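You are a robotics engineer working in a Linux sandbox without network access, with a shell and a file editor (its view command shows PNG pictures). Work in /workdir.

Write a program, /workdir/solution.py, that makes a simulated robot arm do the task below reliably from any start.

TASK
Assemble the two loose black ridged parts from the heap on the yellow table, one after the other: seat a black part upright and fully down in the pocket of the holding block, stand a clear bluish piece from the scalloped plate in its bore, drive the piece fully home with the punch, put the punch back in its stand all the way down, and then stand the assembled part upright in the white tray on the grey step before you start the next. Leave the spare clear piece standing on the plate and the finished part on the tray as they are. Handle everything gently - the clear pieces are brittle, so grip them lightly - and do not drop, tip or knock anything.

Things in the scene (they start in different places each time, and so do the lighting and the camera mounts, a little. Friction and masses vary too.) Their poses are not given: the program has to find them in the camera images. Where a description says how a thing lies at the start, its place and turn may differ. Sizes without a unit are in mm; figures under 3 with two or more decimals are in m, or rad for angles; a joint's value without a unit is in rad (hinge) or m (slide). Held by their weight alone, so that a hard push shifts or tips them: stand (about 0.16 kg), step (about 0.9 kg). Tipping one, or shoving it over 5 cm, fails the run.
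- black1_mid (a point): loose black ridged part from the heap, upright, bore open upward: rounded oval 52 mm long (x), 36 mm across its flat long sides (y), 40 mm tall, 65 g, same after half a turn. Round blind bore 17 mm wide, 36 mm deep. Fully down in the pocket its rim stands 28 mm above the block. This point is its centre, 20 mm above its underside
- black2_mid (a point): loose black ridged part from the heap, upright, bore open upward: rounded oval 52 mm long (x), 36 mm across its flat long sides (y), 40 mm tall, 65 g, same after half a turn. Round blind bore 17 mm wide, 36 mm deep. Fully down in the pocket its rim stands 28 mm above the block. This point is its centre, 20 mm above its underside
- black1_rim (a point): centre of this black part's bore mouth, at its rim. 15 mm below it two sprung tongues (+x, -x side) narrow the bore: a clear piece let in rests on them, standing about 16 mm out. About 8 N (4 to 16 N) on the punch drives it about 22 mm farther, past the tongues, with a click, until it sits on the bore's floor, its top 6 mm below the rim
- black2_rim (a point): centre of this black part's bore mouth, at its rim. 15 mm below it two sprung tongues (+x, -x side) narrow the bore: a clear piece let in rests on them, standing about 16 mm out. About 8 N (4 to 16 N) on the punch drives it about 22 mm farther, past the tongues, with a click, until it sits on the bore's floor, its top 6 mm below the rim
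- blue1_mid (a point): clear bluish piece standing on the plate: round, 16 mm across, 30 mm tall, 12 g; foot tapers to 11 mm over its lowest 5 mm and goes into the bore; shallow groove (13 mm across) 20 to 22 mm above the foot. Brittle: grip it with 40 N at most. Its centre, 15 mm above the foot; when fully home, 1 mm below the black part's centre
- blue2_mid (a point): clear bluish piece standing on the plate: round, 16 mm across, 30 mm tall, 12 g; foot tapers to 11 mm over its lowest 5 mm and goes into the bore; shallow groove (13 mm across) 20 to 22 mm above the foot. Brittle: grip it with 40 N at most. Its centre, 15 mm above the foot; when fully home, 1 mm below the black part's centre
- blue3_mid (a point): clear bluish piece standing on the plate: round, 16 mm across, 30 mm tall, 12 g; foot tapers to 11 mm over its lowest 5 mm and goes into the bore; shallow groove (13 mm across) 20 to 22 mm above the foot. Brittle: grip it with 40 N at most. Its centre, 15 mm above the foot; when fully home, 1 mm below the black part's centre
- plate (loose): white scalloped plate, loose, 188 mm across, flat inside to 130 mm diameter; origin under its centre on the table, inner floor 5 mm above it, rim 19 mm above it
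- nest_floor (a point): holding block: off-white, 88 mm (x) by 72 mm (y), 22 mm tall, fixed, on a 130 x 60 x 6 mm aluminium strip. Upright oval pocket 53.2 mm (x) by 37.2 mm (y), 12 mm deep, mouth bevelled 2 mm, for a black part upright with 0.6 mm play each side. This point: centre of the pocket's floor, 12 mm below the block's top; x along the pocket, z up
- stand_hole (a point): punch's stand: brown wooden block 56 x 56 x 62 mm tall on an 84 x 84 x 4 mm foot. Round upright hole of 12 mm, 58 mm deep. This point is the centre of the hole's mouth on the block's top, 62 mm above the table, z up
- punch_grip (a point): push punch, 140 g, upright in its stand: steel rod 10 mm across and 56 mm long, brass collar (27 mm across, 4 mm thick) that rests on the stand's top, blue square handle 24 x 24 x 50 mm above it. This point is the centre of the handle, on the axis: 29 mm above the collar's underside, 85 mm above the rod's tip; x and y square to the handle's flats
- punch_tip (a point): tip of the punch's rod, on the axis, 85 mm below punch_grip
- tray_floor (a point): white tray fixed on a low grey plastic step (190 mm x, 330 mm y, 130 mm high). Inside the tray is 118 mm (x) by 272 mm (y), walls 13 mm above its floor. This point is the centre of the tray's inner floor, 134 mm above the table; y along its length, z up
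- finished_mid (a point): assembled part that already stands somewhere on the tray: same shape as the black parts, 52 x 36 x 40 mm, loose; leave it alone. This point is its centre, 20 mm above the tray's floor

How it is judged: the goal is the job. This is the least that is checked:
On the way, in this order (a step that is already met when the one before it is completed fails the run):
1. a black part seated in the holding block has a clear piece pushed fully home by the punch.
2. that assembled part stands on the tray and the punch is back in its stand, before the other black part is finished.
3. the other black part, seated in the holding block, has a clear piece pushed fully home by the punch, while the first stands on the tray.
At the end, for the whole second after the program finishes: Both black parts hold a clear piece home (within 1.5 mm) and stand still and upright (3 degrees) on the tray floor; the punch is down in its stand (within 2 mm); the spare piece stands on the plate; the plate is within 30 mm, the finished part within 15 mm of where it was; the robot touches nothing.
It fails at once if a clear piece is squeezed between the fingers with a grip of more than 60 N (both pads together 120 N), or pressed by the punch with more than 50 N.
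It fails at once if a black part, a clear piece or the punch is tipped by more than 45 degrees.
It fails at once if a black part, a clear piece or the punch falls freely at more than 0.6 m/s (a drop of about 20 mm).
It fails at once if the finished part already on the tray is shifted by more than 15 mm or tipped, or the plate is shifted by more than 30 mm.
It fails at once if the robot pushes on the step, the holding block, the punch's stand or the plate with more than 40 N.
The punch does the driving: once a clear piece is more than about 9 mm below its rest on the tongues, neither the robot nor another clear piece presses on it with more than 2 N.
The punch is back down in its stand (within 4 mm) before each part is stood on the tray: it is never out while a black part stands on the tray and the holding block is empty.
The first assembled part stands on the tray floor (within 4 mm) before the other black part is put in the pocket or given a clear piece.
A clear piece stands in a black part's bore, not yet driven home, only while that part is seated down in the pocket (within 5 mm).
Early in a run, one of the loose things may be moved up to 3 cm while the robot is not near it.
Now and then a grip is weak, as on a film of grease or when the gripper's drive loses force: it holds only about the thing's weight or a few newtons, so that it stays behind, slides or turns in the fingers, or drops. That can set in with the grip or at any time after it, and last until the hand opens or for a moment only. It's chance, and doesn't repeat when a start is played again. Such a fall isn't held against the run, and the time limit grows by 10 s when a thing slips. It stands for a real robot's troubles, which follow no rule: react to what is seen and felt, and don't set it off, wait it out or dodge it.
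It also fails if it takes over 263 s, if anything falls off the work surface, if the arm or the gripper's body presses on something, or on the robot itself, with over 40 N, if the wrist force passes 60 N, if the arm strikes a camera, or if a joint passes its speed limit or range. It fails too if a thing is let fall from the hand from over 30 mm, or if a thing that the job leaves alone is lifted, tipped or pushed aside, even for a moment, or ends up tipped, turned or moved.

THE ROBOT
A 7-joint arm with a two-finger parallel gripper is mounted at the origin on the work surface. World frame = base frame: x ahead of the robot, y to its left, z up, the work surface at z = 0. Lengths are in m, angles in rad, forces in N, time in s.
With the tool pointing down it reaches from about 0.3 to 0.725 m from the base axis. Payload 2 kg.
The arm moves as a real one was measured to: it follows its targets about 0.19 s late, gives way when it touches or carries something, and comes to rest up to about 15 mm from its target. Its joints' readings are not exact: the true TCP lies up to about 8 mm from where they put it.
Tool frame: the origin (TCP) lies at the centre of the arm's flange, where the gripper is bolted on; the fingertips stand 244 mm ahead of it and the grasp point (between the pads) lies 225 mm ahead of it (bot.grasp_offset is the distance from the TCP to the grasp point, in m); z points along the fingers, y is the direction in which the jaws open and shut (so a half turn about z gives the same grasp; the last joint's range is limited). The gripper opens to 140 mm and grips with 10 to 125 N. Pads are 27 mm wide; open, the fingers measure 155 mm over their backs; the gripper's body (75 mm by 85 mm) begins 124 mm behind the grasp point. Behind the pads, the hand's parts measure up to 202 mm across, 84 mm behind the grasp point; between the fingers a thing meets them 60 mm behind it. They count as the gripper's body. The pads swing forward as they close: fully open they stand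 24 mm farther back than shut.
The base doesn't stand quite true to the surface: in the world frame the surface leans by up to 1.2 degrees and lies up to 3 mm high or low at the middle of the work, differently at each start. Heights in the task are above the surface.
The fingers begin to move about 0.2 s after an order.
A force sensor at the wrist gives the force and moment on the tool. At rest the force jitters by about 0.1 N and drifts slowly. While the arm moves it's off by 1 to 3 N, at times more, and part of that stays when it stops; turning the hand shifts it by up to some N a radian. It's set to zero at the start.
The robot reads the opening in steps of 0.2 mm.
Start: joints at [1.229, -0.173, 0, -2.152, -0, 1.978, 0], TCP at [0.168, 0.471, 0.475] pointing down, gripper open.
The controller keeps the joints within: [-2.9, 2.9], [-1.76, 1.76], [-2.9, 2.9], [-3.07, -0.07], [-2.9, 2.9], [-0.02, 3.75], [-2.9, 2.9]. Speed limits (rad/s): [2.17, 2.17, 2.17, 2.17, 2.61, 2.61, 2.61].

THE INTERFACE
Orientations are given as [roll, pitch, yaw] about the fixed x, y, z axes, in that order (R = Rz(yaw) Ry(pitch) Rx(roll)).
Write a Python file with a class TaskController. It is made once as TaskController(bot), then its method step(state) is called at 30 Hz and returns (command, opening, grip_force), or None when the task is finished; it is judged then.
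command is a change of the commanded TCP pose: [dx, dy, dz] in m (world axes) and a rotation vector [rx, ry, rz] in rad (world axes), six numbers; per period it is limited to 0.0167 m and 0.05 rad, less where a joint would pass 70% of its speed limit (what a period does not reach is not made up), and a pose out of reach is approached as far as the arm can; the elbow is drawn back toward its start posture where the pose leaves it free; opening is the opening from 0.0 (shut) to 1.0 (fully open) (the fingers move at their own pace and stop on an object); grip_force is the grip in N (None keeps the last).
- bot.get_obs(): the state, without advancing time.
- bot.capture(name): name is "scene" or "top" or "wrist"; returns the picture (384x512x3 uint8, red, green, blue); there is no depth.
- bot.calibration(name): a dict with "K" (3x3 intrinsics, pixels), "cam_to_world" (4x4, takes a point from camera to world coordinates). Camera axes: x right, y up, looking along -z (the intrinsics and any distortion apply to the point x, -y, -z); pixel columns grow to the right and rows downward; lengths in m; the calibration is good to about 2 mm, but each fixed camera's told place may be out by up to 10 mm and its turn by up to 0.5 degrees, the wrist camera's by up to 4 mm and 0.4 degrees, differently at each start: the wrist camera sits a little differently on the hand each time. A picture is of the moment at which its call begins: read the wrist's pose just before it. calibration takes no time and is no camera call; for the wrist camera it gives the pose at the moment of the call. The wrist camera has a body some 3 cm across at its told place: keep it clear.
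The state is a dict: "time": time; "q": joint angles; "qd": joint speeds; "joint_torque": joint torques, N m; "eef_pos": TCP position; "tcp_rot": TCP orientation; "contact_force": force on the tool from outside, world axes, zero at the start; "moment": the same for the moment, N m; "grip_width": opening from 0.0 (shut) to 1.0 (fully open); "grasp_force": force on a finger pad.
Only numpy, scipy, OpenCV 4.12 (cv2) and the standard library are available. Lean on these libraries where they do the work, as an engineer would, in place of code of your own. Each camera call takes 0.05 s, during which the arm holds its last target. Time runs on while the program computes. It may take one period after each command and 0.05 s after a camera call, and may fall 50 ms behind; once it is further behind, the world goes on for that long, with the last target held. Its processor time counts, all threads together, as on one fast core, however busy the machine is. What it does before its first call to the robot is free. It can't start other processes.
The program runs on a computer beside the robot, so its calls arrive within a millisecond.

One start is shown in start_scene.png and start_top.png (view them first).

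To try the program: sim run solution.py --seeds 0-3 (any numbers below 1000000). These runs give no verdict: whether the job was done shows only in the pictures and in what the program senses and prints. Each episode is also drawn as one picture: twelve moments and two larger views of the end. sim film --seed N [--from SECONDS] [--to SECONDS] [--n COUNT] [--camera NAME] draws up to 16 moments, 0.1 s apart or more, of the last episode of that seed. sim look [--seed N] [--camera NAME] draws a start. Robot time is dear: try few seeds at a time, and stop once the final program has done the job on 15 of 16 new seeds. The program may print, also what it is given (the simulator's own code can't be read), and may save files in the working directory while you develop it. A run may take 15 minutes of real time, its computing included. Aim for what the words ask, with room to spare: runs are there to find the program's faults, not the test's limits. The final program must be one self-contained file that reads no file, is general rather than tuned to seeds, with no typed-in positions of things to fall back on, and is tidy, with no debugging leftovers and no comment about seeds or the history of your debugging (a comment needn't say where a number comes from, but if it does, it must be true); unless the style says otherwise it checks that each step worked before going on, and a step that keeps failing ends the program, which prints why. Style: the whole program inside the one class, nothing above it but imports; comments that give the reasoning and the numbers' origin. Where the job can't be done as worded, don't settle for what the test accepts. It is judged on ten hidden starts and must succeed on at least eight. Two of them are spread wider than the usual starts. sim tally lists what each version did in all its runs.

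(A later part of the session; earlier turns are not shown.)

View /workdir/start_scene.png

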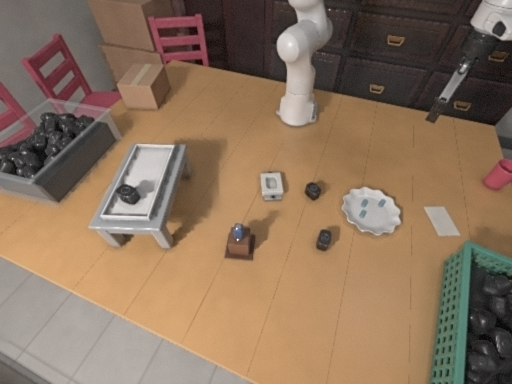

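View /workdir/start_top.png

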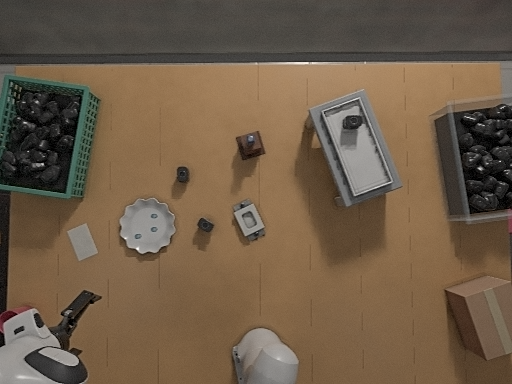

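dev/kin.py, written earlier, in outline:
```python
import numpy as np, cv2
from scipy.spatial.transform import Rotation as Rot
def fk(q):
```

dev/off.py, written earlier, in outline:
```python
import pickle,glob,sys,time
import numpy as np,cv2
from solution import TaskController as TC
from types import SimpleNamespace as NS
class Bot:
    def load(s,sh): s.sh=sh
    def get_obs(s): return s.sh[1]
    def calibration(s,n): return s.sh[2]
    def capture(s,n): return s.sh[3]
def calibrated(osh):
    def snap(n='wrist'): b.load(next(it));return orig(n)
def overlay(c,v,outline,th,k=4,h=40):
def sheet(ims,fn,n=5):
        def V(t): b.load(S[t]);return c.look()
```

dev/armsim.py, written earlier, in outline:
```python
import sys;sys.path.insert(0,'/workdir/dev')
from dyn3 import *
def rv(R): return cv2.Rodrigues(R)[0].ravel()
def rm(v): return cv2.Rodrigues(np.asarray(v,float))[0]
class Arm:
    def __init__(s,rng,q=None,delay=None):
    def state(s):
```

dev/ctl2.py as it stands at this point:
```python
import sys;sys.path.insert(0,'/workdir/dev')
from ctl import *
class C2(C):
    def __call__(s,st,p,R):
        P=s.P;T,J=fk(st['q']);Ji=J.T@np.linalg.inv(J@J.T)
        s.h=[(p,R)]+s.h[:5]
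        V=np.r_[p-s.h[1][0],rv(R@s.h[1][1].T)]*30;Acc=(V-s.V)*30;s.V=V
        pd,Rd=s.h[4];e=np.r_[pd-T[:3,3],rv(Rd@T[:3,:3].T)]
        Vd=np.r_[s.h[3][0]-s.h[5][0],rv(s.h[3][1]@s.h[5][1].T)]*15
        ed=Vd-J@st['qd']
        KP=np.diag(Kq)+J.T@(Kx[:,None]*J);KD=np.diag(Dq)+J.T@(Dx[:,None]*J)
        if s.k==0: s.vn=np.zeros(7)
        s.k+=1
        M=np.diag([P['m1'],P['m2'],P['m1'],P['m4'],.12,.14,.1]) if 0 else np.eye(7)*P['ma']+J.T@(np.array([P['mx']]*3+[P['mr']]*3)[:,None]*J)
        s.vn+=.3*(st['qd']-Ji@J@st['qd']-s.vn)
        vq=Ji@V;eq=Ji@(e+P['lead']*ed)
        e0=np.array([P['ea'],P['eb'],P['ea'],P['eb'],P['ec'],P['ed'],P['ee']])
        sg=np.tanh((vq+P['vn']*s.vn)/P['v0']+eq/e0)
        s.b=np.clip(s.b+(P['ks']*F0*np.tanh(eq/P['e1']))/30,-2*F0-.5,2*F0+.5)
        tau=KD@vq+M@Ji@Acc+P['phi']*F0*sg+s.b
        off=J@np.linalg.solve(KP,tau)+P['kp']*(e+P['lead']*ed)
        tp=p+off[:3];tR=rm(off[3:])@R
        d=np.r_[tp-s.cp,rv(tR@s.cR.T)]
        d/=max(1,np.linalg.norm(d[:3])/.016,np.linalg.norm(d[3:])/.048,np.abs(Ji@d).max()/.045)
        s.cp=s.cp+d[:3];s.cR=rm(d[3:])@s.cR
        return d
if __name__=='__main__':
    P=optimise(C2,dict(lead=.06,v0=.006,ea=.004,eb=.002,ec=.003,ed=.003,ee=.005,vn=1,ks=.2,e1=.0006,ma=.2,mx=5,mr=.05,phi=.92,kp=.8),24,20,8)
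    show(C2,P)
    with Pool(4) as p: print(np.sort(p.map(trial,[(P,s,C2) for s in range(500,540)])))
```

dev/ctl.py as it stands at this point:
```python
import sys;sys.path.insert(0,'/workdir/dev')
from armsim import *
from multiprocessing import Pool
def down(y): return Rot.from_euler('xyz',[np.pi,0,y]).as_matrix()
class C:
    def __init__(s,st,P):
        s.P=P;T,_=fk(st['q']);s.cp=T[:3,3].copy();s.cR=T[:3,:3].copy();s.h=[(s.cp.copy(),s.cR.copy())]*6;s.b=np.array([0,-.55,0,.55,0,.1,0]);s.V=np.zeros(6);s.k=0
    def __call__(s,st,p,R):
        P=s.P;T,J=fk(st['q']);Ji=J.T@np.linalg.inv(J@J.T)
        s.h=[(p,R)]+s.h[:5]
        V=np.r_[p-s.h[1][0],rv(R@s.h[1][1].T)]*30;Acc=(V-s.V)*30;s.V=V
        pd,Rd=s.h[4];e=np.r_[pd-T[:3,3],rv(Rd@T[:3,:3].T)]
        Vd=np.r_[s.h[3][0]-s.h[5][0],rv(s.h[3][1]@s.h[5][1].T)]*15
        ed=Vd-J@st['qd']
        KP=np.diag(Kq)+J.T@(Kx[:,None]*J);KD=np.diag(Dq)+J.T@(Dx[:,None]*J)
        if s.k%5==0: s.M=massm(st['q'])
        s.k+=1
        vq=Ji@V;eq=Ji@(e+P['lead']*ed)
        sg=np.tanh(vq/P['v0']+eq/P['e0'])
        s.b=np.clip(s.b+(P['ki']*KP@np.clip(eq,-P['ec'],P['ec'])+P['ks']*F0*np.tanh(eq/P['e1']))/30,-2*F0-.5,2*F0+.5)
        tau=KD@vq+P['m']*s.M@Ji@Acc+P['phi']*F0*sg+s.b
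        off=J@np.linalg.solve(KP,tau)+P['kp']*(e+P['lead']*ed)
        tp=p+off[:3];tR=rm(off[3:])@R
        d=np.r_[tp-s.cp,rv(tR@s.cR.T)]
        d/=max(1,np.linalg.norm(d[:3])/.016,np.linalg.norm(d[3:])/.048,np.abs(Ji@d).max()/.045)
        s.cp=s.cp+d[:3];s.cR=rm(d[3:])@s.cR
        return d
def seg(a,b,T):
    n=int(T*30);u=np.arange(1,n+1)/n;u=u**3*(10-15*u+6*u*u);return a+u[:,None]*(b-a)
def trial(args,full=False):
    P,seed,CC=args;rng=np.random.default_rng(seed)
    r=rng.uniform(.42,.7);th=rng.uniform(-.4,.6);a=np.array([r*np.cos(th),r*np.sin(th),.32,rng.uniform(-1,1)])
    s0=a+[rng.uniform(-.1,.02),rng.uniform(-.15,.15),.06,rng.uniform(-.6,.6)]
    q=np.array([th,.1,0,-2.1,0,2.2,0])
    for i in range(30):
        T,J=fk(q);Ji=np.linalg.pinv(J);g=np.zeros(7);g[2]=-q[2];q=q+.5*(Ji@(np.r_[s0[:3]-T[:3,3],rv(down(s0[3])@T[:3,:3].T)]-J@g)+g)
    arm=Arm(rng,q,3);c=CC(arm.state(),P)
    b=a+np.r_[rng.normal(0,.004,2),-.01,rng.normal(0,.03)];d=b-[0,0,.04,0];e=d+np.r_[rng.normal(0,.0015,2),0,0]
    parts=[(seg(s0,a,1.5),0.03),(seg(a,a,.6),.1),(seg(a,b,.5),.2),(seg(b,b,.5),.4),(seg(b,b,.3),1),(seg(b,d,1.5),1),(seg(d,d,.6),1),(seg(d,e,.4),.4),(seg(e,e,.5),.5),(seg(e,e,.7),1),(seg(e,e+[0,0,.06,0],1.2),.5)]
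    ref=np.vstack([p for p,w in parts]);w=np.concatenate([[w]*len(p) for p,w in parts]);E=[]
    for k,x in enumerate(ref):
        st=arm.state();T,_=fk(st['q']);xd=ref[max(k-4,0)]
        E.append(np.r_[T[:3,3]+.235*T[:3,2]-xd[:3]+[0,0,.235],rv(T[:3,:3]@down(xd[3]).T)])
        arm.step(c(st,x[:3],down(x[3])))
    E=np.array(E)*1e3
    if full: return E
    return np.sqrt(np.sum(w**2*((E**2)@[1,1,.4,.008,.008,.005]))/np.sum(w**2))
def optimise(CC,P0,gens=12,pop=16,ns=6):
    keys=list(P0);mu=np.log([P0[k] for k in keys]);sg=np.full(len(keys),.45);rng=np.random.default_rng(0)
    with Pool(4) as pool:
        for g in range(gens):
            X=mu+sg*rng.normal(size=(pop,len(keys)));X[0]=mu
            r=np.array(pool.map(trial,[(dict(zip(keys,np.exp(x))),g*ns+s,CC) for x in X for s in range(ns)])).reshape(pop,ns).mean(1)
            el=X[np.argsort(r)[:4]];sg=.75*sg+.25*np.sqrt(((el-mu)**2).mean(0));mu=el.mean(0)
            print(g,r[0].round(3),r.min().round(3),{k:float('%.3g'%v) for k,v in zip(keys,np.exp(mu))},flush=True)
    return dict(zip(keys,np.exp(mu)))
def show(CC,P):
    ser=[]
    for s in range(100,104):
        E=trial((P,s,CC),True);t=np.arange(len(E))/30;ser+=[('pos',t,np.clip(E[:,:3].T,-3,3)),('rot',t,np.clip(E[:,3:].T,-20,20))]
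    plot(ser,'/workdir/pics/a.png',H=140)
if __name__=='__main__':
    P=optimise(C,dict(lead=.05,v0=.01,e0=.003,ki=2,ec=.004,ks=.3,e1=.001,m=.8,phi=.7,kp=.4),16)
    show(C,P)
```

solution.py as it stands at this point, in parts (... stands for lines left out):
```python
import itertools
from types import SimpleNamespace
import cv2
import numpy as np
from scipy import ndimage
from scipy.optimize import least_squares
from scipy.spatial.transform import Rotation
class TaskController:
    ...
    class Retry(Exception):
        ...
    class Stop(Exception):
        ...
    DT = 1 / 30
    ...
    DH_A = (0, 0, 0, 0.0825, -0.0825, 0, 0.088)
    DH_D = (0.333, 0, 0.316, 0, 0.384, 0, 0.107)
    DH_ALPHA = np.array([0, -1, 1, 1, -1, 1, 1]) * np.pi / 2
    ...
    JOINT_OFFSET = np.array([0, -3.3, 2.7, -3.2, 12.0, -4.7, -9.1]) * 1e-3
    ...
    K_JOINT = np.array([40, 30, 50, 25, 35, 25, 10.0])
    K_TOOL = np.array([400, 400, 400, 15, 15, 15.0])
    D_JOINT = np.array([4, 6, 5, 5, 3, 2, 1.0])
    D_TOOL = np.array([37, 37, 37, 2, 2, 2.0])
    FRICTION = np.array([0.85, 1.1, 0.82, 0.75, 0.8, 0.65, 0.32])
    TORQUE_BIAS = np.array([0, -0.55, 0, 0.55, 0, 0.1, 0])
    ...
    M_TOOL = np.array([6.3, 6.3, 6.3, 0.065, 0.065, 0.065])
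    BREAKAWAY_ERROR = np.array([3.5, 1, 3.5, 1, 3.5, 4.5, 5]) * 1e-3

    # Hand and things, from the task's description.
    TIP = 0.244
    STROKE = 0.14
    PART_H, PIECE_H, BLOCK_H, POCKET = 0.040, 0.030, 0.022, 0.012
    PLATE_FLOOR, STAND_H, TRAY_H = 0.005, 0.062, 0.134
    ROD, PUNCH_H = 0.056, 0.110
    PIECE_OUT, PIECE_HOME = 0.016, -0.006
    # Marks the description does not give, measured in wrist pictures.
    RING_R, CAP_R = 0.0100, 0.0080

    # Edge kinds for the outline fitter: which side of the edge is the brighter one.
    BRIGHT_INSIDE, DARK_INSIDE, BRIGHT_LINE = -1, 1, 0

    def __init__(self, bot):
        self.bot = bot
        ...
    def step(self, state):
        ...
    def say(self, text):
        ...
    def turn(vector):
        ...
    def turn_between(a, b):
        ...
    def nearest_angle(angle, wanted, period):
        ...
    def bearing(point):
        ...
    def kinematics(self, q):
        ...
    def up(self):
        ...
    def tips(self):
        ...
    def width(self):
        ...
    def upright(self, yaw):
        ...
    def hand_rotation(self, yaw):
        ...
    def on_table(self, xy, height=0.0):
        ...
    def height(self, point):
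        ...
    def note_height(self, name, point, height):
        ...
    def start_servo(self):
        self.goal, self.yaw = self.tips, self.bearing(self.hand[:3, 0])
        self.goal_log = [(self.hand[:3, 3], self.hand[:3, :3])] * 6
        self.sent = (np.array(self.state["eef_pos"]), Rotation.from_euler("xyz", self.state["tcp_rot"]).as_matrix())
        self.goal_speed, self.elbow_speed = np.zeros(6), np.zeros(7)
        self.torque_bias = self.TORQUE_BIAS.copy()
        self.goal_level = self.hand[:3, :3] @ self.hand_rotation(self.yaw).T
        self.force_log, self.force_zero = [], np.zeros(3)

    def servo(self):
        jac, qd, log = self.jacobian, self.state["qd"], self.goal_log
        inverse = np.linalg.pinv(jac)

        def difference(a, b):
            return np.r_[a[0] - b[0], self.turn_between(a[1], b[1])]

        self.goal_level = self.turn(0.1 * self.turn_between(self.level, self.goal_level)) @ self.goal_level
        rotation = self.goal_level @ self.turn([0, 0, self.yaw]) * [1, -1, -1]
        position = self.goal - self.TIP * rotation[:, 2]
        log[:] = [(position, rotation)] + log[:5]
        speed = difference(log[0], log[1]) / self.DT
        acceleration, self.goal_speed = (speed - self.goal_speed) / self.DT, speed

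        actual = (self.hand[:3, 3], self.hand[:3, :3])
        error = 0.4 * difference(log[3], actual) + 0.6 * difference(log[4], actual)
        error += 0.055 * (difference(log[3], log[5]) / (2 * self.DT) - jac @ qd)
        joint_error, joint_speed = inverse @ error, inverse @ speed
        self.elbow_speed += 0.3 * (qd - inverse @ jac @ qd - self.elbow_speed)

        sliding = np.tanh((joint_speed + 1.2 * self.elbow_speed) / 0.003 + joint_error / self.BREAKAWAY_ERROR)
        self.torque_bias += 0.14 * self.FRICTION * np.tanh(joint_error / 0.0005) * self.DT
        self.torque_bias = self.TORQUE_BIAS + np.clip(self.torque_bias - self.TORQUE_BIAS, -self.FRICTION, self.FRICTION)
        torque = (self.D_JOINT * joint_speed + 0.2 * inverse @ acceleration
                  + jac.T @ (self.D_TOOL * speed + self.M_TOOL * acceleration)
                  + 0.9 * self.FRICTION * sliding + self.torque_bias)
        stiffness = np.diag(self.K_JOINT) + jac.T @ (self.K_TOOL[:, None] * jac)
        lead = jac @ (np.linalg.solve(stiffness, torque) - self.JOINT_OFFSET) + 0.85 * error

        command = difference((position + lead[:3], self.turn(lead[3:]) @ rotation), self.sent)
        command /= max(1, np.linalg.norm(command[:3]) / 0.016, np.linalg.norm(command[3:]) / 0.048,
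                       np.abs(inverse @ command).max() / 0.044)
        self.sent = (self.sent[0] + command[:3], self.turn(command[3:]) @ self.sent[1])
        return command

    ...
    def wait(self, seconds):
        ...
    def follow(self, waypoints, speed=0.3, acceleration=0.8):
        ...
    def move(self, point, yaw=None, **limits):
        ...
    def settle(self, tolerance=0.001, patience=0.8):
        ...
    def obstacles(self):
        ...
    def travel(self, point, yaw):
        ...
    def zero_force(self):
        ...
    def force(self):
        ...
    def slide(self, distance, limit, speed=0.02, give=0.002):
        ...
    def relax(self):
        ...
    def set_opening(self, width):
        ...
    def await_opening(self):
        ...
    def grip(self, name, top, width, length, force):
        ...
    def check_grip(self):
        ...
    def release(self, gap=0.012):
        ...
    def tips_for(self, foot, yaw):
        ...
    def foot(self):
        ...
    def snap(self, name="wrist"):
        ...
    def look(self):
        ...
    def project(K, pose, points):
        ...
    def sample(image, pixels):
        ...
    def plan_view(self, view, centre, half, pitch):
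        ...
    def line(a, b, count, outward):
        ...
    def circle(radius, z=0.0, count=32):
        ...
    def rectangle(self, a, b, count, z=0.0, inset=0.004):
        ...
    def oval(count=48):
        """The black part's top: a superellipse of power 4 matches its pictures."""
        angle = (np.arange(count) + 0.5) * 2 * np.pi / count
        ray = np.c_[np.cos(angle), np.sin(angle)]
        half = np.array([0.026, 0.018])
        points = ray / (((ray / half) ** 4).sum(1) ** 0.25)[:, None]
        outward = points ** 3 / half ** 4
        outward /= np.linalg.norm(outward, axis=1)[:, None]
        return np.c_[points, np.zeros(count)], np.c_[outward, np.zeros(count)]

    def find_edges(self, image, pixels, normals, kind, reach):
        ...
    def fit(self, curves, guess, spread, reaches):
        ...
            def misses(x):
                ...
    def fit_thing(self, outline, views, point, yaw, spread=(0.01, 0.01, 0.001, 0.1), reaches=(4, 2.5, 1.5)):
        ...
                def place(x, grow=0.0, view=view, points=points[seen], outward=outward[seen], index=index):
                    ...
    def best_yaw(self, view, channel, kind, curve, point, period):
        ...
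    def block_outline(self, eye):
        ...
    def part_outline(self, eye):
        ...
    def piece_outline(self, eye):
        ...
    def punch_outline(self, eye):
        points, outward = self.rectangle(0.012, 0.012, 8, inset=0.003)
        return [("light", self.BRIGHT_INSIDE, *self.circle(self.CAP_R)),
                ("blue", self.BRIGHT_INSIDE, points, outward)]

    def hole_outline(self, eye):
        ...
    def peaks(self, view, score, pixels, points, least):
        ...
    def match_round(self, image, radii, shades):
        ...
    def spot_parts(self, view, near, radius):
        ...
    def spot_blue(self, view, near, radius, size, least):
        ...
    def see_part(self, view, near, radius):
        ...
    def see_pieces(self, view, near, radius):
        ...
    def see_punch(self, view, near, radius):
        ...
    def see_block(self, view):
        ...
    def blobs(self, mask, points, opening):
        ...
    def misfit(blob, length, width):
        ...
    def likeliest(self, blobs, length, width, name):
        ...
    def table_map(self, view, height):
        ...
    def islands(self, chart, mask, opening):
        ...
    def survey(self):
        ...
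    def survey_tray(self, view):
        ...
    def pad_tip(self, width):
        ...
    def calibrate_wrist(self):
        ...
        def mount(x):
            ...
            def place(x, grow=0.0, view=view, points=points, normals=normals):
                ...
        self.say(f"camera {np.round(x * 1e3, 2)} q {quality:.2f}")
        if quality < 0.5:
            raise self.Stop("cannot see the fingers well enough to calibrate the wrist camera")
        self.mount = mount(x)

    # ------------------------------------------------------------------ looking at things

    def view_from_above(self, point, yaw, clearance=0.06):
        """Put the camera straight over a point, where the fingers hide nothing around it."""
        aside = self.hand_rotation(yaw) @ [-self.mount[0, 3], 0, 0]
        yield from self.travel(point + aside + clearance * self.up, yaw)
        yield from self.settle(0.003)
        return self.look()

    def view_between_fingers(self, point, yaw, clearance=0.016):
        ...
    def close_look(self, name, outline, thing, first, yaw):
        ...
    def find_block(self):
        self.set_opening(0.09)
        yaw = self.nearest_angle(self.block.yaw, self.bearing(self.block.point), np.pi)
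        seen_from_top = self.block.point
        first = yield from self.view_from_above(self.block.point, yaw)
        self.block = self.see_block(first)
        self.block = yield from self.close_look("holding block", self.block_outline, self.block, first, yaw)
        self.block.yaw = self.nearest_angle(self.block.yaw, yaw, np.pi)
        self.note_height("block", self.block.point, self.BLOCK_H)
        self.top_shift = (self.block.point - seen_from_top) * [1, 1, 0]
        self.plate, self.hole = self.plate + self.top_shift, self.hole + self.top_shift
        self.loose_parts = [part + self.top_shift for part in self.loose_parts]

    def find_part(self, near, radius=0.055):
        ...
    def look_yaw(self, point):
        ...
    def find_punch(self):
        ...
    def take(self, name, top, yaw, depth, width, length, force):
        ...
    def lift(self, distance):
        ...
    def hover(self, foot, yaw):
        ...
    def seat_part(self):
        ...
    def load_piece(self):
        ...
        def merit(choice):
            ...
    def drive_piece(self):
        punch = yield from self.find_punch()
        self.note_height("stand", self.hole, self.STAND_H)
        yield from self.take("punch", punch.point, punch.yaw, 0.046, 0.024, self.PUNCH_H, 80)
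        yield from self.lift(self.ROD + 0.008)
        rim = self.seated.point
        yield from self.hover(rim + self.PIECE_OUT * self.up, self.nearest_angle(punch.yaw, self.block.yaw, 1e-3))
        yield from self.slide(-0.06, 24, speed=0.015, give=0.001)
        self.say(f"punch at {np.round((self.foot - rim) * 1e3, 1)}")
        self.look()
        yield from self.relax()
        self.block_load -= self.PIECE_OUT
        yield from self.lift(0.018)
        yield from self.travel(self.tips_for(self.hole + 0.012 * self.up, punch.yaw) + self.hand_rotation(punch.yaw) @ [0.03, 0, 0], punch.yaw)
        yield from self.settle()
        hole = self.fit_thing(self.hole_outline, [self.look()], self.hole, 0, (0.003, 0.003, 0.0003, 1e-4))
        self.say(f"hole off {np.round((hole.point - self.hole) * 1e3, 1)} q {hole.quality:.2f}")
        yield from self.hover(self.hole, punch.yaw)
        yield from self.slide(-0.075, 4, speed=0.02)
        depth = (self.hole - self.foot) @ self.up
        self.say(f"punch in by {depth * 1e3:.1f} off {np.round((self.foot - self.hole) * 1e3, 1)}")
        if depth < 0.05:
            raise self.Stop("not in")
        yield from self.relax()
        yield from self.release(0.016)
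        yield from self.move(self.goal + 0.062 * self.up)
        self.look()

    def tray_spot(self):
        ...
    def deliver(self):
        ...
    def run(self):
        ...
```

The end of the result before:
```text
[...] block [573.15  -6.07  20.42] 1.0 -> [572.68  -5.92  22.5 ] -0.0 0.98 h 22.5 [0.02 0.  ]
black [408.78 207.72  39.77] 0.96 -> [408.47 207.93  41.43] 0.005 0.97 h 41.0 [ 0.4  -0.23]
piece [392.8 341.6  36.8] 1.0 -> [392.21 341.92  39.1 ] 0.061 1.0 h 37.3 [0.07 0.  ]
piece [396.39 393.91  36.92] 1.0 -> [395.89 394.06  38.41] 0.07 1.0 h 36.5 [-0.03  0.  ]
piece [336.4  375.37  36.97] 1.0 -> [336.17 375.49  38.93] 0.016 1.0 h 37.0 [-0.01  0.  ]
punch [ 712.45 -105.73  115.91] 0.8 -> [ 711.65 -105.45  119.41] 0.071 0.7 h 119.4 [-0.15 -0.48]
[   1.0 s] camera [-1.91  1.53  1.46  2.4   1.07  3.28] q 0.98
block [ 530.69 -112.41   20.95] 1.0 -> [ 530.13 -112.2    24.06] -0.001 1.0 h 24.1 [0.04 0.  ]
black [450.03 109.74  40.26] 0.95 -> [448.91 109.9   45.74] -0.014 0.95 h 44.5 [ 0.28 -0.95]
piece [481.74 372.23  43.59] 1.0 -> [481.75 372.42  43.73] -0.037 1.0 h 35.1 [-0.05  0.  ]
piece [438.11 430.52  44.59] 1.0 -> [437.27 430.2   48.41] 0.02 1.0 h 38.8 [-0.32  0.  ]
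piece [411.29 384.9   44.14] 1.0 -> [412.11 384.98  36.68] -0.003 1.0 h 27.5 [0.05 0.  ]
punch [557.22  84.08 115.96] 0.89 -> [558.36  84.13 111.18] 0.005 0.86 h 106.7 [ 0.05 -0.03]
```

```bash
cd /workdir; python3 - <<'E'
s=open('solution.py').read()
s=s.replace("0.0100, 0.0080","0.0104, 0.0079").replace("half = np.array([0.026, 0.018])","half = np.array([0.0255, 0.0175])").replace("ROD, PUNCH_H = 0.056, 0.110","ROD, PUNCH_H = 0.056, 0.112")
s=s.replace("points, outward = self.rectangle(0.012, 0.012, 8, inset=0.003)","points, outward = self.rectangle(0.0116, 0.0116, 8, z=-0.002, inset=0.003)").replace("punch.yaw, 0.046,","punch.yaw, 0.047,")
open('solution.py','w').write(s)
E
cat > dev/wrap.py <<'E'

import pickle as _pk, sys as _sys, traceback as _tb
_Base=TaskController
class _Bot:
    def __init__(s,b,o): s.b=b;s.o=o;s.grasp_offset=b.grasp_offset
    def get_obs(s): s.st=s.b.get_obs();return s.st
    def calibration(s,n): s.c=s.b.calibration(n);return s.c
    def capture(s,n):
        im=s.b.capture(n);f=_sys._getframe(2);names=[]
        while f and len(names)<5 and f.f_code.co_name!='step': names.append(f.f_code.co_name);f=f.f_back
        o=s.o;o._shots.append(('/'.join(names[::-1]) if n=='wrist' else 'top',s.st,s.c,im,dict(level=o.level.copy(),table=o.table.copy(),held=dict(vars(o.held)) if o.held else None)));return im
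class TaskController(_Base):
    def __init__(s,bot):
        s._log=[];s._shots=[];s._said=[];super().__init__(_Bot(bot,s))
    def say(s,t): s._said.append((s.state['time'],t));super().say(t)
    def step(s,st):
        try: r=super().step(st)
        except Exception: print(_tb.format_exc());r=None
        g=s.job;names=[]
        while g is not None and hasattr(g,'gi_code'): names.append(g.gi_code.co_name);g=g.gi_yieldfrom
        s._log.append((st,s.goal.copy(),s.tips.copy(),s.force_zero.copy(),s.opening,'/'.join(names[1:]),s.held.name if s.held else ''))
        if r is None or len(s._log)%600==0:
            if not hasattr(s,'_id'): s._id='%04x'%(int(s._shots[0][3].astype(np.int64).sum())%65536);print('id',s._id)
        if r is None or (st['time']>261.5 and not hasattr(s,'_late')):
            s._late=1;_pk.dump((s._log,s._shots,s._said),open('/workdir/data/r_%s.pkl'%s._id,'wb'))
        return r
E
cat > dev/go.sh <<'E'
cd /workdir; cat solution.py dev/wrap.py $2 > dev/run.py; sim run dev/run.py --seeds $1 2>&1 | tee -a dev/all.log
E
bash dev/go.sh 4-5
```

```text
seed 4: ran (92.41 s, 0.24 s of it while the program computed)
  peaks (forces smoothed over 0.04 s; joint_speed as a share of its limit): {'wrist_N': 25.5, 'joint_speed': 0.49}
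  printed:
    [   1.5 s] camera [ 1.34  0.3  -2.89  1.31  0.41  4.44] q 0.98
    [   8.0 s] holding block [473.2 -25.   27.2] h 27.2 yaw 2.724 q 0.93
    [  12.0 s] black part [445.8  90.4  45.5] h 40.7 yaw 2.985 q 0.97
    [  20.0 s] part in by 11.7 off [  0.7   0.2 -11.7]
    id 21d4
    [  21.5 s] seated off [ 0.8  0.3 -0.2] q 0.86
    [  25.2 s] 3 pieces, 1 on the tray
    [  27.6 s] clear piece [447.9 405.5  39.3] h 33.3 yaw 0.041 q 1.00
    [  38.4 s] piece in by 15.2 off [ -0.2   0.2 -15.2]
    [  43.4 s] punch [ 599.  -140.1  122.5] h 117.6 yaw 1.178 q 0.95
    [  55.7 s] punch at [ 3.2 -0.5 -6.9]
    [  59.7 s] hole off [ 0.2 -0.2  0. ] q 1.00
    [  65.3 s] punch in by 56.0 off [  0.3  -0.1 -56. ]
    [  68.6 s] assembled off [ 0.1 -0.1 -0.2] q 0.87
    [  79.0 s] on tray at [0.2 0.4 2.1]
    [  86.5 s] black part [601.1 148.3  44. ] h 40.1 yaw 2.680 q 0.92
    [  91.0 s] stopping: the black part slipped out of the fingers
seed 5: ran (169.17 s, 0.3 s of it while the program computed)
  peaks (forces smoothed over 0.04 s; joint_speed as a share of its limit): {'wrist_N': 25.44, 'joint_speed': 0.46}
  printed:
    [   1.5 s] camera [ 2.49  1.41 -0.94 -0.5   4.59 -2.25] q 0.97
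    [   8.9 s] holding block [529.7 -37.3  21.4] h 21.4 yaw 2.924 q 0.92
    [  14.1 s] black part [625.9  88.   42.4] h 42.9 yaw 1.100 q 0.99
    id 9932
    [  22.5 s] part in by 11.6 off [ -0.1   0.3 -11.6]
    [  23.9 s] seated off [ 0.4 -0.3 -0.2] q 0.91
    [  27.8 s] 3 pieces, 1 on the tray
    [  29.6 s] clear piece [437.  408.5  42.2] h 38.0 yaw -0.105 q 1.00
    [  40.3 s] piece in by 15.2 off [  0.    0.5 -15.1]
    [  46.0 s] punch [678.4 -49.6 115.5] h 115.5 yaw 1.191 q 0.85
    [  59.1 s] punch at [ 3.7 -0.6 -9.2]
    [  63.5 s] hole off [0.4 0.3 0. ] q 1.00
    [  69.7 s] punch in by 56.1 off [  0.6   0.6 -56.1]
    [  74.3 s] assembled off [ 0.1 -0.1 -0.2] q 0.90
    [  84.9 s] on tray at [ 0.8  0.1 -1.6]
    [  94.3 s] black part [601.1 230.4  45. ] h 41.3 yaw 2.334 q 0.97
    [ 102.6 s] part in by 11.6 off [  0.2   0.5 -11.6]
    [ 104.2 s] seated off [ 0.1 -0.  -0.2] q 0.91
    [ 108.1 s] 2 pieces, 2 on the tray
    [ 109.9 s] clear piece [491.9 416.4  42.3] h 34.4 yaw 0.036 q 1.00
    [ 120.8 s] piece in by 15.1 off [  0.2   0.5 -15.1]
    [ 126.5 s] punch [679.4 -49.9 116.1] h 117.4 yaw 1.203 q 0.91
    [ 140.1 s] punch at [ 4.1 -0.8 -8.7]
    [ 144.4 s] hole off [0.5 0.4 0. ] q 1.00
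    [ 150.5 s] punch in by 56.0 off [  0.7   0.7 -56. ]
    [ 155.1 s] assembled off [ 0.1 -0.  -0.1] q 0.93
    [ 166.4 s] on tray at [ 0.6 -0.   1. ]
    [ 167.7 s] done
seed 4 drawn, picture: /workdir/pics/film_18_4.png
seed 5 drawn, picture: /workdir/pics/film_18_5.png
2 run
```

```bash
cd /workdir; cat > dev/pl.py <<'E'
import sys,pickle;sys.path.insert(0,'/workdir/dev')
from kin import *
log,shots,said=pickle.load(open(f'/workdir/data/r_{sys.argv[1]}.pkl','rb'))
a,b=float(sys.argv[2]),float(sys.argv[3]);L=[l for l in log if a<=l[0]['time']<=b];t=np.array([l[0]['time'] for l in L])
G=np.array([l[1] for l in L]);T=np.array([l[2] for l in L]);F=np.array([l[0]['contact_force']-l[3] for l in L]);Gd=G[np.maximum(np.arange(len(G))-4,0)]
plot([('z',t,[G[:,2]*1e3,T[:,2]*1e3]),('exy',t,np.clip((T-Gd)[:,:2].T*1e3,-5,5)),('Fz',t,[F[:,2]]),('Fxy',t,F[:,:2].T),('M',t,np.array([l[0]['moment'] for l in L]).T),('w',t,[[l[0]['grip_width']*140 for l in L]]),('gf',t,[[l[0]['grasp_force'] for l in L]])],sys.argv[4] if len(sys.argv)>4 else '/workdir/pics/a.png',H=150)
p=None
for l in L:
    if l[5]!=p: print('%.1f %s'%(l[0]['time'],l[5].replace('/follow','').replace('/wait','')),end='; ')
    p=l[5]
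E
cat > dev/sh.py <<'E'
import sys,pickle;sys.path.insert(0,'/workdir/dev')
from off import *
log,shots,said=pickle.load(open(f'/workdir/data/r_{sys.argv[1]}.pkl','rb'))
a,b=float(sys.argv[2]),float(sys.argv[3]);full=len(sys.argv)>4;ims=[]
for s in shots:
    if a<=s[1]['time']<=b and s[0]!='top':
        if not full and 'from_above' in s[0]: continue
        im=s[3][...,::-1].copy() if full else cv2.resize(s[3][165:285,210:310,::-1],None,fx=3,fy=3,interpolation=cv2.INTER_CUBIC)
        cv2.putText(im,'%.1f %s'%(s[1]['time'],'/'.join(s[0].split('/')[-3:-1])),(2,12),0,.4,(0,255,0));ims.append(im)
sheet(ims,'/workdir/pics/b.png',3 if full else 6)
E
python3 dev/pl.py 21d4 50 93; python3 dev/sh.py 21d4 10 93
```

View /workdir/pics/a.png

View /workdir/pics/b.png

View /workdir/pics/film_18_5.png

```text
50.0 drive_piece/hover/travel; 51.0 drive_piece/hover/move; 51.3 drive_piece/hover/settle; 51.5 drive_piece/hover/settle; 52.3 drive_piece/hover/zero_force; 52.6 drive_piece/slide; 55.7 drive_piece/relax/move; 56.1 drive_piece/lift/zero_force; 56.3 drive_piece/lift/slide; 56.9 drive_piece/travel; 58.7 drive_piece/settle; 58.9 drive_piece/settle; 59.7 drive_piece/hover/travel; 60.4 drive_piece/hover/move; 60.7 drive_piece/hover/settle; 60.9 drive_piece/hover/settle; 61.7 drive_piece/hover/zero_force; 62.0 drive_piece/slide; 65.3 drive_piece/relax/move; 65.7 drive_piece/release/await_opening; 66.0 drive_piece/move; 66.7 deliver/view_between_fingers/travel; 68.3 deliver/view_between_fingers/settle; 68.5 deliver/view_between_fingers/settle; 68.6 deliver/take/move; 69.0 deliver/take/settle; 69.2 deliver/take/settle; 69.6 deliver/take/zero_force; 69.8 deliver/take/slide; 70.8 deliver/take/settle; 71.0 deliver/take/settle; 71.4 deliver/take/grip; 71.7 deliver/take/grip; 72.0 deliver/lift/zero_force; 72.3 deliver/lift/slide; 73.0 deliver/hover/travel; 76.7 deliver/hover/move; 77.1 deliver/hover/settle; 77.3 deliver/hover/settle; 78.1 deliver/hover/zero_force; 78.3 deliver/slide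; 79.0 deliver/relax/move; 79.4 deliver/release/await_opening; 79.7 deliver/move; 80.2 seat_part/find_part/view_from_above/travel; 84.3 seat_part/find_part/view_from_above/settle; 84.5 seat_part/find_part/view_from_above/settle; 84.5 seat_part/find_part/close_look/view_between_fingers/travel; 86.2 seat_part/find_part/close_look/view_between_fingers/settle; 86.4 seat_part/find_part/close_look/view_between_fingers/settle; 86.5 seat_part/take/move; 86.9 seat_part/take/settle; 87.1 seat_part/take/settle; 87.5 seat_part/take/zero_force; 87.7 seat_part/take/slide; 88.7 seat_part/take/settle; 88.9 seat_part/take/settle; 89.3 seat_part/take/grip; 89.5 seat_part/take/grip; 89.9 seat_part/lift/zero_force; 90.2 seat_part/lift/slide; 90.6 seat_part/hover/travel; 91.0 ;
```

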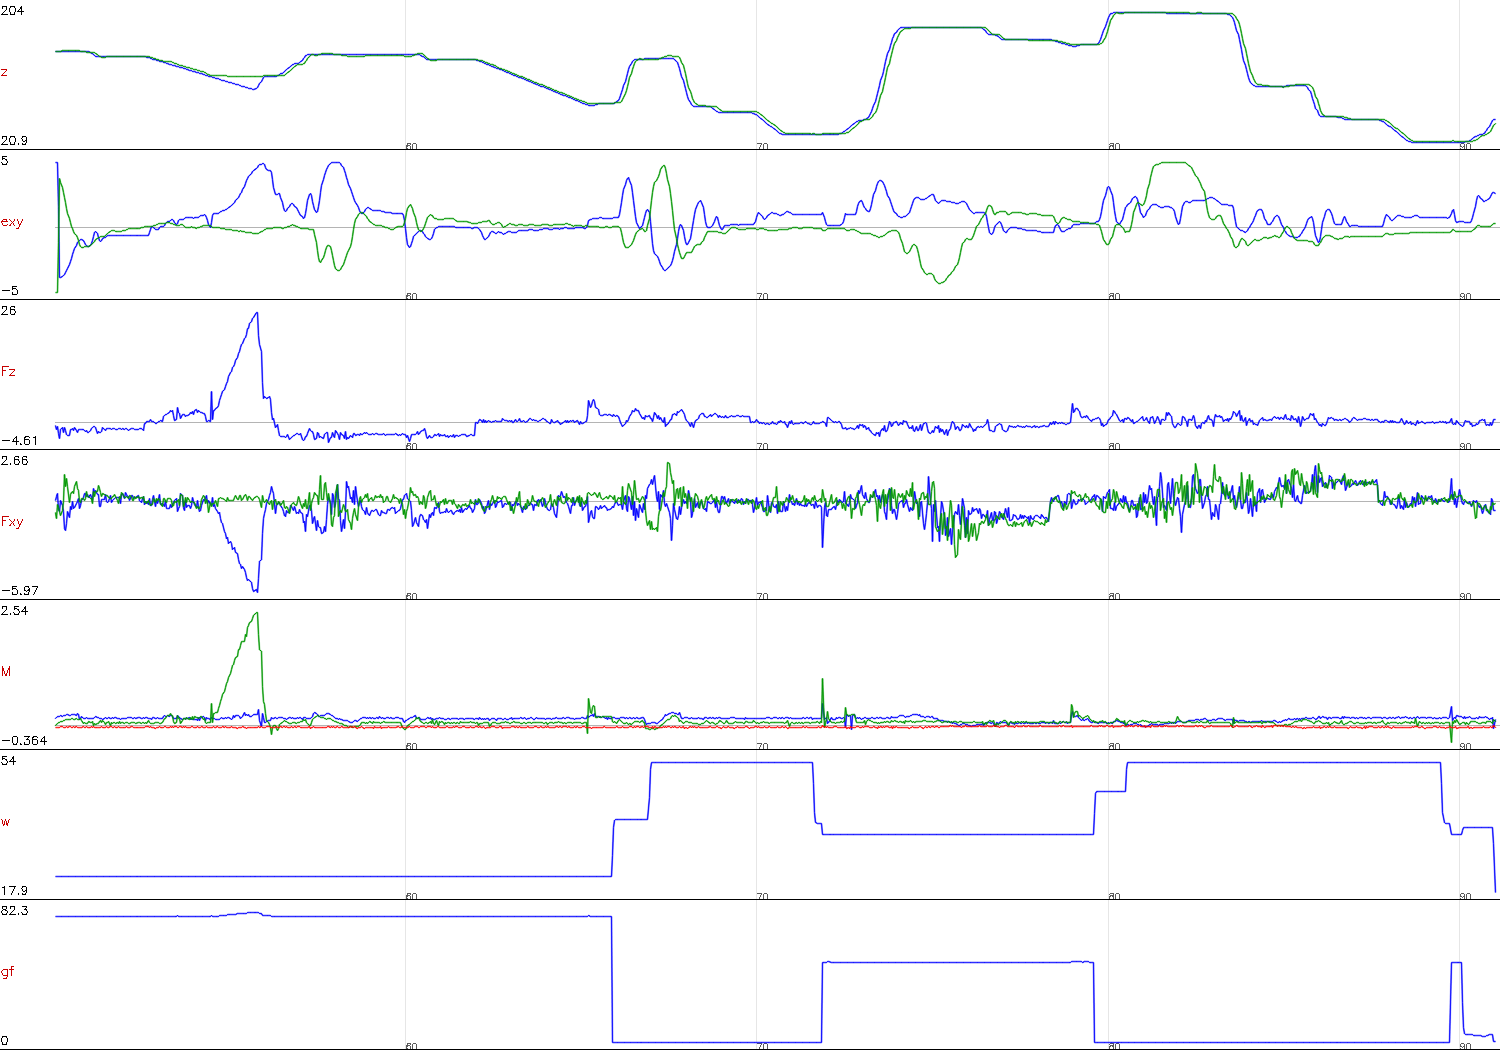

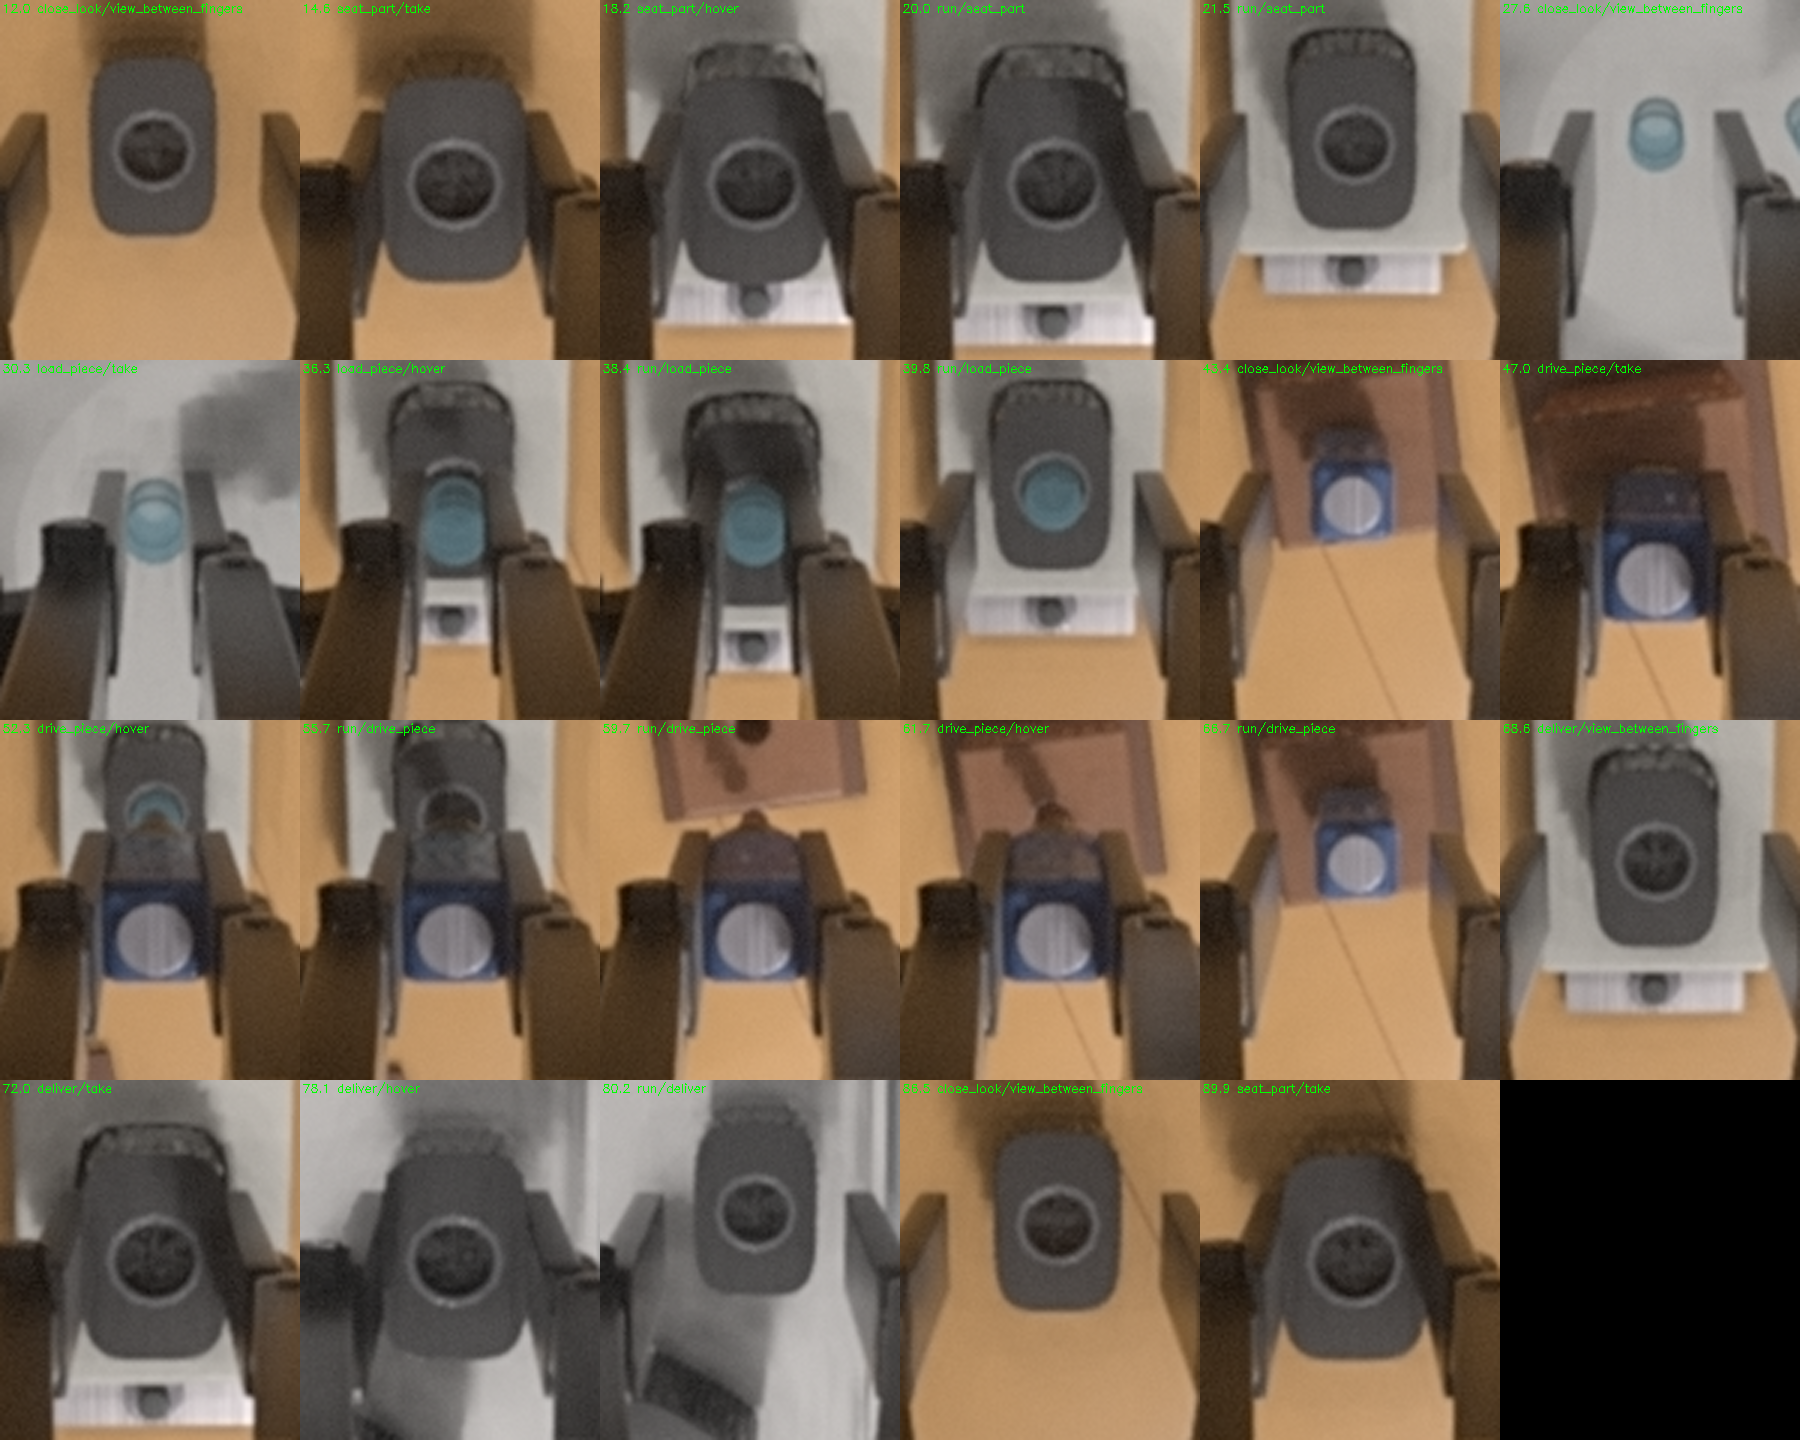

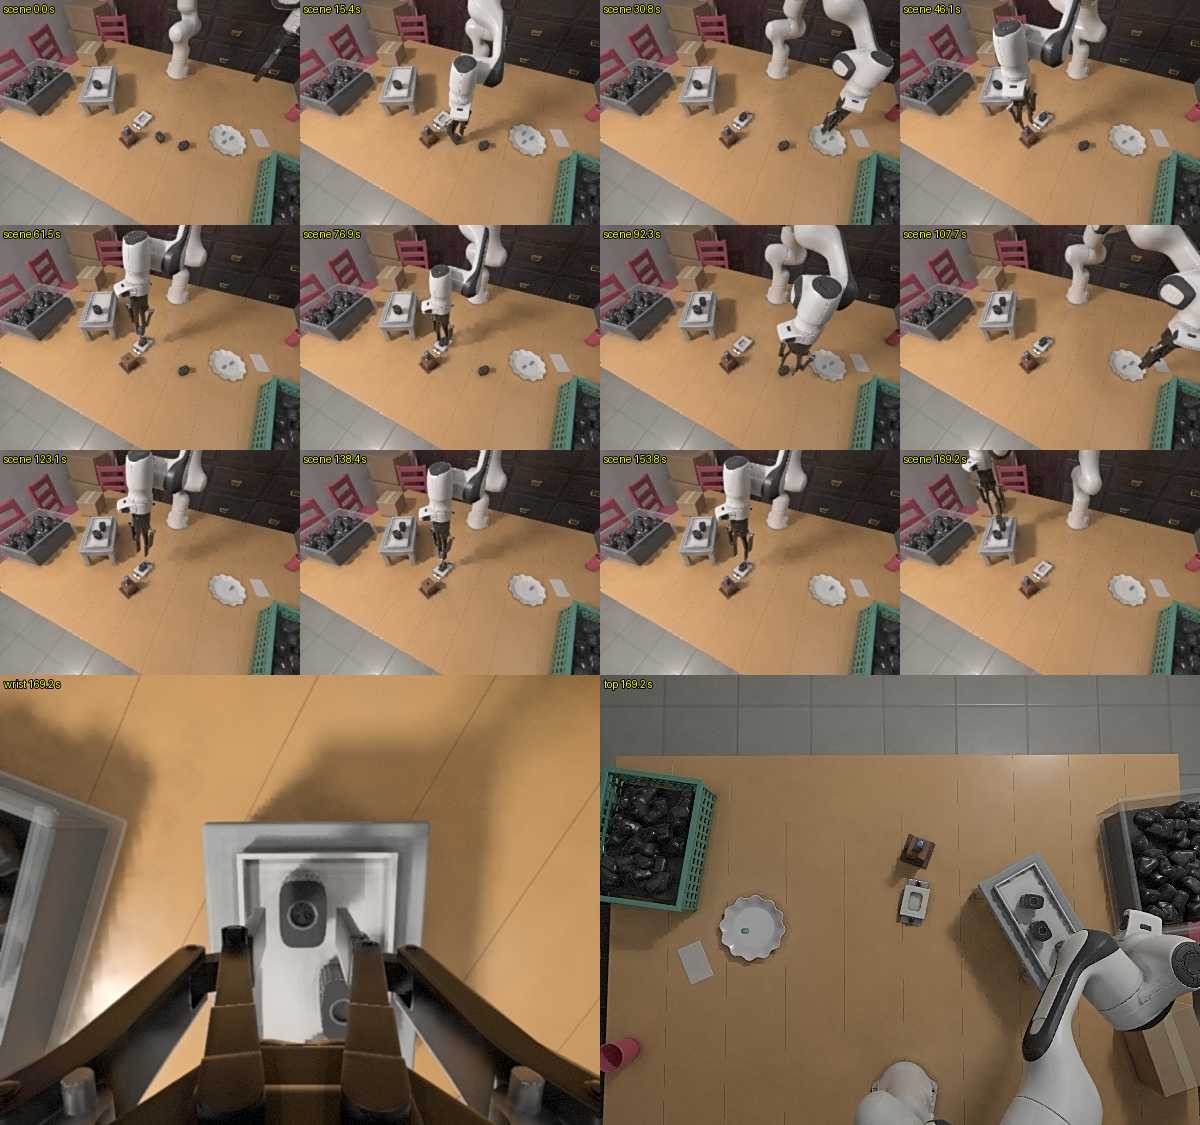

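```bash
cd /workdir; python3 - <<'E'
s=open('solution.py').read()
s=s.replace("""        position = self.goal - self.TIP * rotation[:, 2]
        log[:] = [(position, rotation)] + log[:5]
""","""        position = self.goal - self.TIP * rotation[:, 2]
        log[:] = [(position, rotation)] + log[:5]
""")
s=s.replace("""        error += 0.055 *""","""        miss = error[:3] + np.cross(error[3:], self.TIP * rotation[:, 2])
        if np.linalg.norm(speed[:3]) < 0.06 and np.linalg.norm(self.force) < 1.5 or self.trimming:
            self.trim = np.clip(self.trim + self.TG * self.DT * np.clip(miss, -0.001, 0.001) * [1, 1, 0], -0.002, 0.002)
        elif np.linalg.norm(speed[:3]) >= 0.06:
            self.trim *= 0.9
        blocked = max(-miss @ self.up - 0.0015, 0) * self.pressing * self.up
        position = position + self.trim + blocked
        error[:3] += self.trim + blocked
        error += 0.055 *""")
s=s.replace("(self.D_TOOL * speed + self.M_TOOL * acceleration)","(self.D_TOOL * speed + self.M_TOOL * acceleration - 1300 * np.r_[blocked, 0, 0, 0])")
s=s.replace("        self.force_log, self.force_zero = [], np.zeros(3)","        self.force_log, self.force_zero = [], np.zeros(3)\n        self.trim, self.pressing, self.trimming = np.zeros(3), False, False")
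open('dev/sol_t.py','w').write(s)
E
cat > dev/ctl3.py <<'E'
import sys;sys.path.insert(0,'/workdir/dev')
from armsim import *
from sol_t import TaskController as TC
from multiprocessing import Pool
def trial(a):
    seed,TG,be=a;rng=np.random.default_rng(seed)
    r=rng.uniform(.42,.7);th=rng.uniform(-.4,.6);p=np.array([r*np.cos(th),r*np.sin(th),.07]);y=rng.uniform(-1,1)
    s0=p+[rng.uniform(-.1,.02),rng.uniform(-.15,.15),.25];q=np.array([th,.1,0,-2.1,0,2.2,0]);R=Rot.from_euler('xyz',[np.pi,0,y+rng.uniform(-.6,.6)]).as_matrix()
    for i in range(30):
        T,J=fk(q);Ji=np.linalg.pinv(J);g=np.zeros(7);g[2]=-q[2];q=q+.5*(Ji@(np.r_[s0-T[:3,3],rv(R@T[:3,:3].T)]-J@g)+g)
    arm=Arm(rng,q,2.7);arm.b+=rng.normal(0,.1,7)*F0;out=[]
    class T(TC):
        BREAKAWAY_ERROR=np.array(be)*1e-3
        def run(s):
            yield from s.wait(.5)
            yield from s.follow([(p+[0,0,.012],y),(p,y)]);t=s.state['time']
            yield from s.settle(.0005,1.0);out.extend([s.state['time']-t,np.linalg.norm((s.tips-s.goal)[:2])*1e3]);yield from s.wait(.2);E=[]
            for _ in s.slide(-.02,5,.015): yield; E.append(np.linalg.norm((s.tips-s.goal)[:2])*1e3)
            out.extend([E[17],np.mean(E),max(E)])
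    c=T(None);c.TG=TG
    while (r:=c.step(arm.state())) is not None: arm.step(r[0])
    return out
with Pool(4) as P:
    for be in([3.5,1,3.5,1,3.5,4.5,5],[3.5,1,3.5,1,3,3,5],[2.5,.7,2.5,.7,3.5,4.5,5]):
      for TG in(0,1,2,3,5):
        o=np.array(P.map(trial,[(s,TG,be) for s in range(60)]));print(be,TG,o.mean(0),np.percentile(o,95,axis=0))
E
OMP_NUM_THREADS=1 OPENBLAS_NUM_THREADS=1 python3 dev/ctl3.py
```

```text
[3.5, 1, 3.5, 1, 3.5, 4.5, 5] 0 [0.981 0.687 0.464 0.505 0.863] [1.2   1.154 1.038 0.987 1.357]
[3.5, 1, 3.5, 1, 3.5, 4.5, 5] 1 [0.766 0.367 0.349 0.361 0.841] [1.2   0.528 0.68  0.625 1.593]
[3.5, 1, 3.5, 1, 3.5, 4.5, 5] 2 [0.649 0.317 0.335 0.332 0.875] [1.2   0.484 0.666 0.522 1.668]
[3.5, 1, 3.5, 1, 3.5, 4.5, 5] 3 [0.638 0.32  0.326 0.331 0.844] [1.2   0.504 0.689 0.548 1.401]
[3.5, 1, 3.5, 1, 3.5, 4.5, 5] 5 [0.984 0.547 0.467 0.555 1.05 ] [1.2   1.068 1.    0.91  1.801]
[3.5, 1, 3.5, 1, 3, 3, 5] 0 [0.95  0.638 0.459 0.495 0.853] [1.2   1.168 1.034 0.976 1.314]
[3.5, 1, 3.5, 1, 3, 3, 5] 1 [0.754 0.365 0.343 0.355 0.815] [1.2   0.526 0.676 0.631 1.534]
[3.5, 1, 3.5, 1, 3, 3, 5] 2 [0.652 0.323 0.326 0.327 0.854] [1.2   0.492 0.702 0.538 1.608]
[3.5, 1, 3.5, 1, 3, 3, 5] 3 [0.666 0.321 0.331 0.324 0.819] [1.2   0.501 0.711 0.545 1.382]
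[3.5, 1, 3.5, 1, 3, 3, 5] 5 [0.973 0.52  0.488 0.545 1.033] [1.2   0.987 1.013 0.896 1.639]
[2.5, 0.7, 2.5, 0.7, 3.5, 4.5, 5] 0 [0.952 0.665 0.475 0.496 0.848] [1.2   1.18  1.074 0.981 1.383]
[2.5, 0.7, 2.5, 0.7, 3.5, 4.5, 5] 1 [0.718 0.365 0.323 0.344 0.794] [1.2   0.498 0.623 0.546 1.504]
[2.5, 0.7, 2.5, 0.7, 3.5, 4.5, 5] 2 [0.627 0.311 0.298 0.293 0.787] [1.2   0.475 0.654 0.458 1.395]
[2.5, 0.7, 2.5, 0.7, 3.5, 4.5, 5] 3 [0.666 0.328 0.334 0.312 0.757] [1.2   0.498 0.682 0.481 1.35 ]
[2.5, 0.7, 2.5, 0.7, 3.5, 4.5, 5] 5 [0.98  0.584 0.52  0.55  1.039] [1.2   1.102 1.047 0.937 1.768]
```

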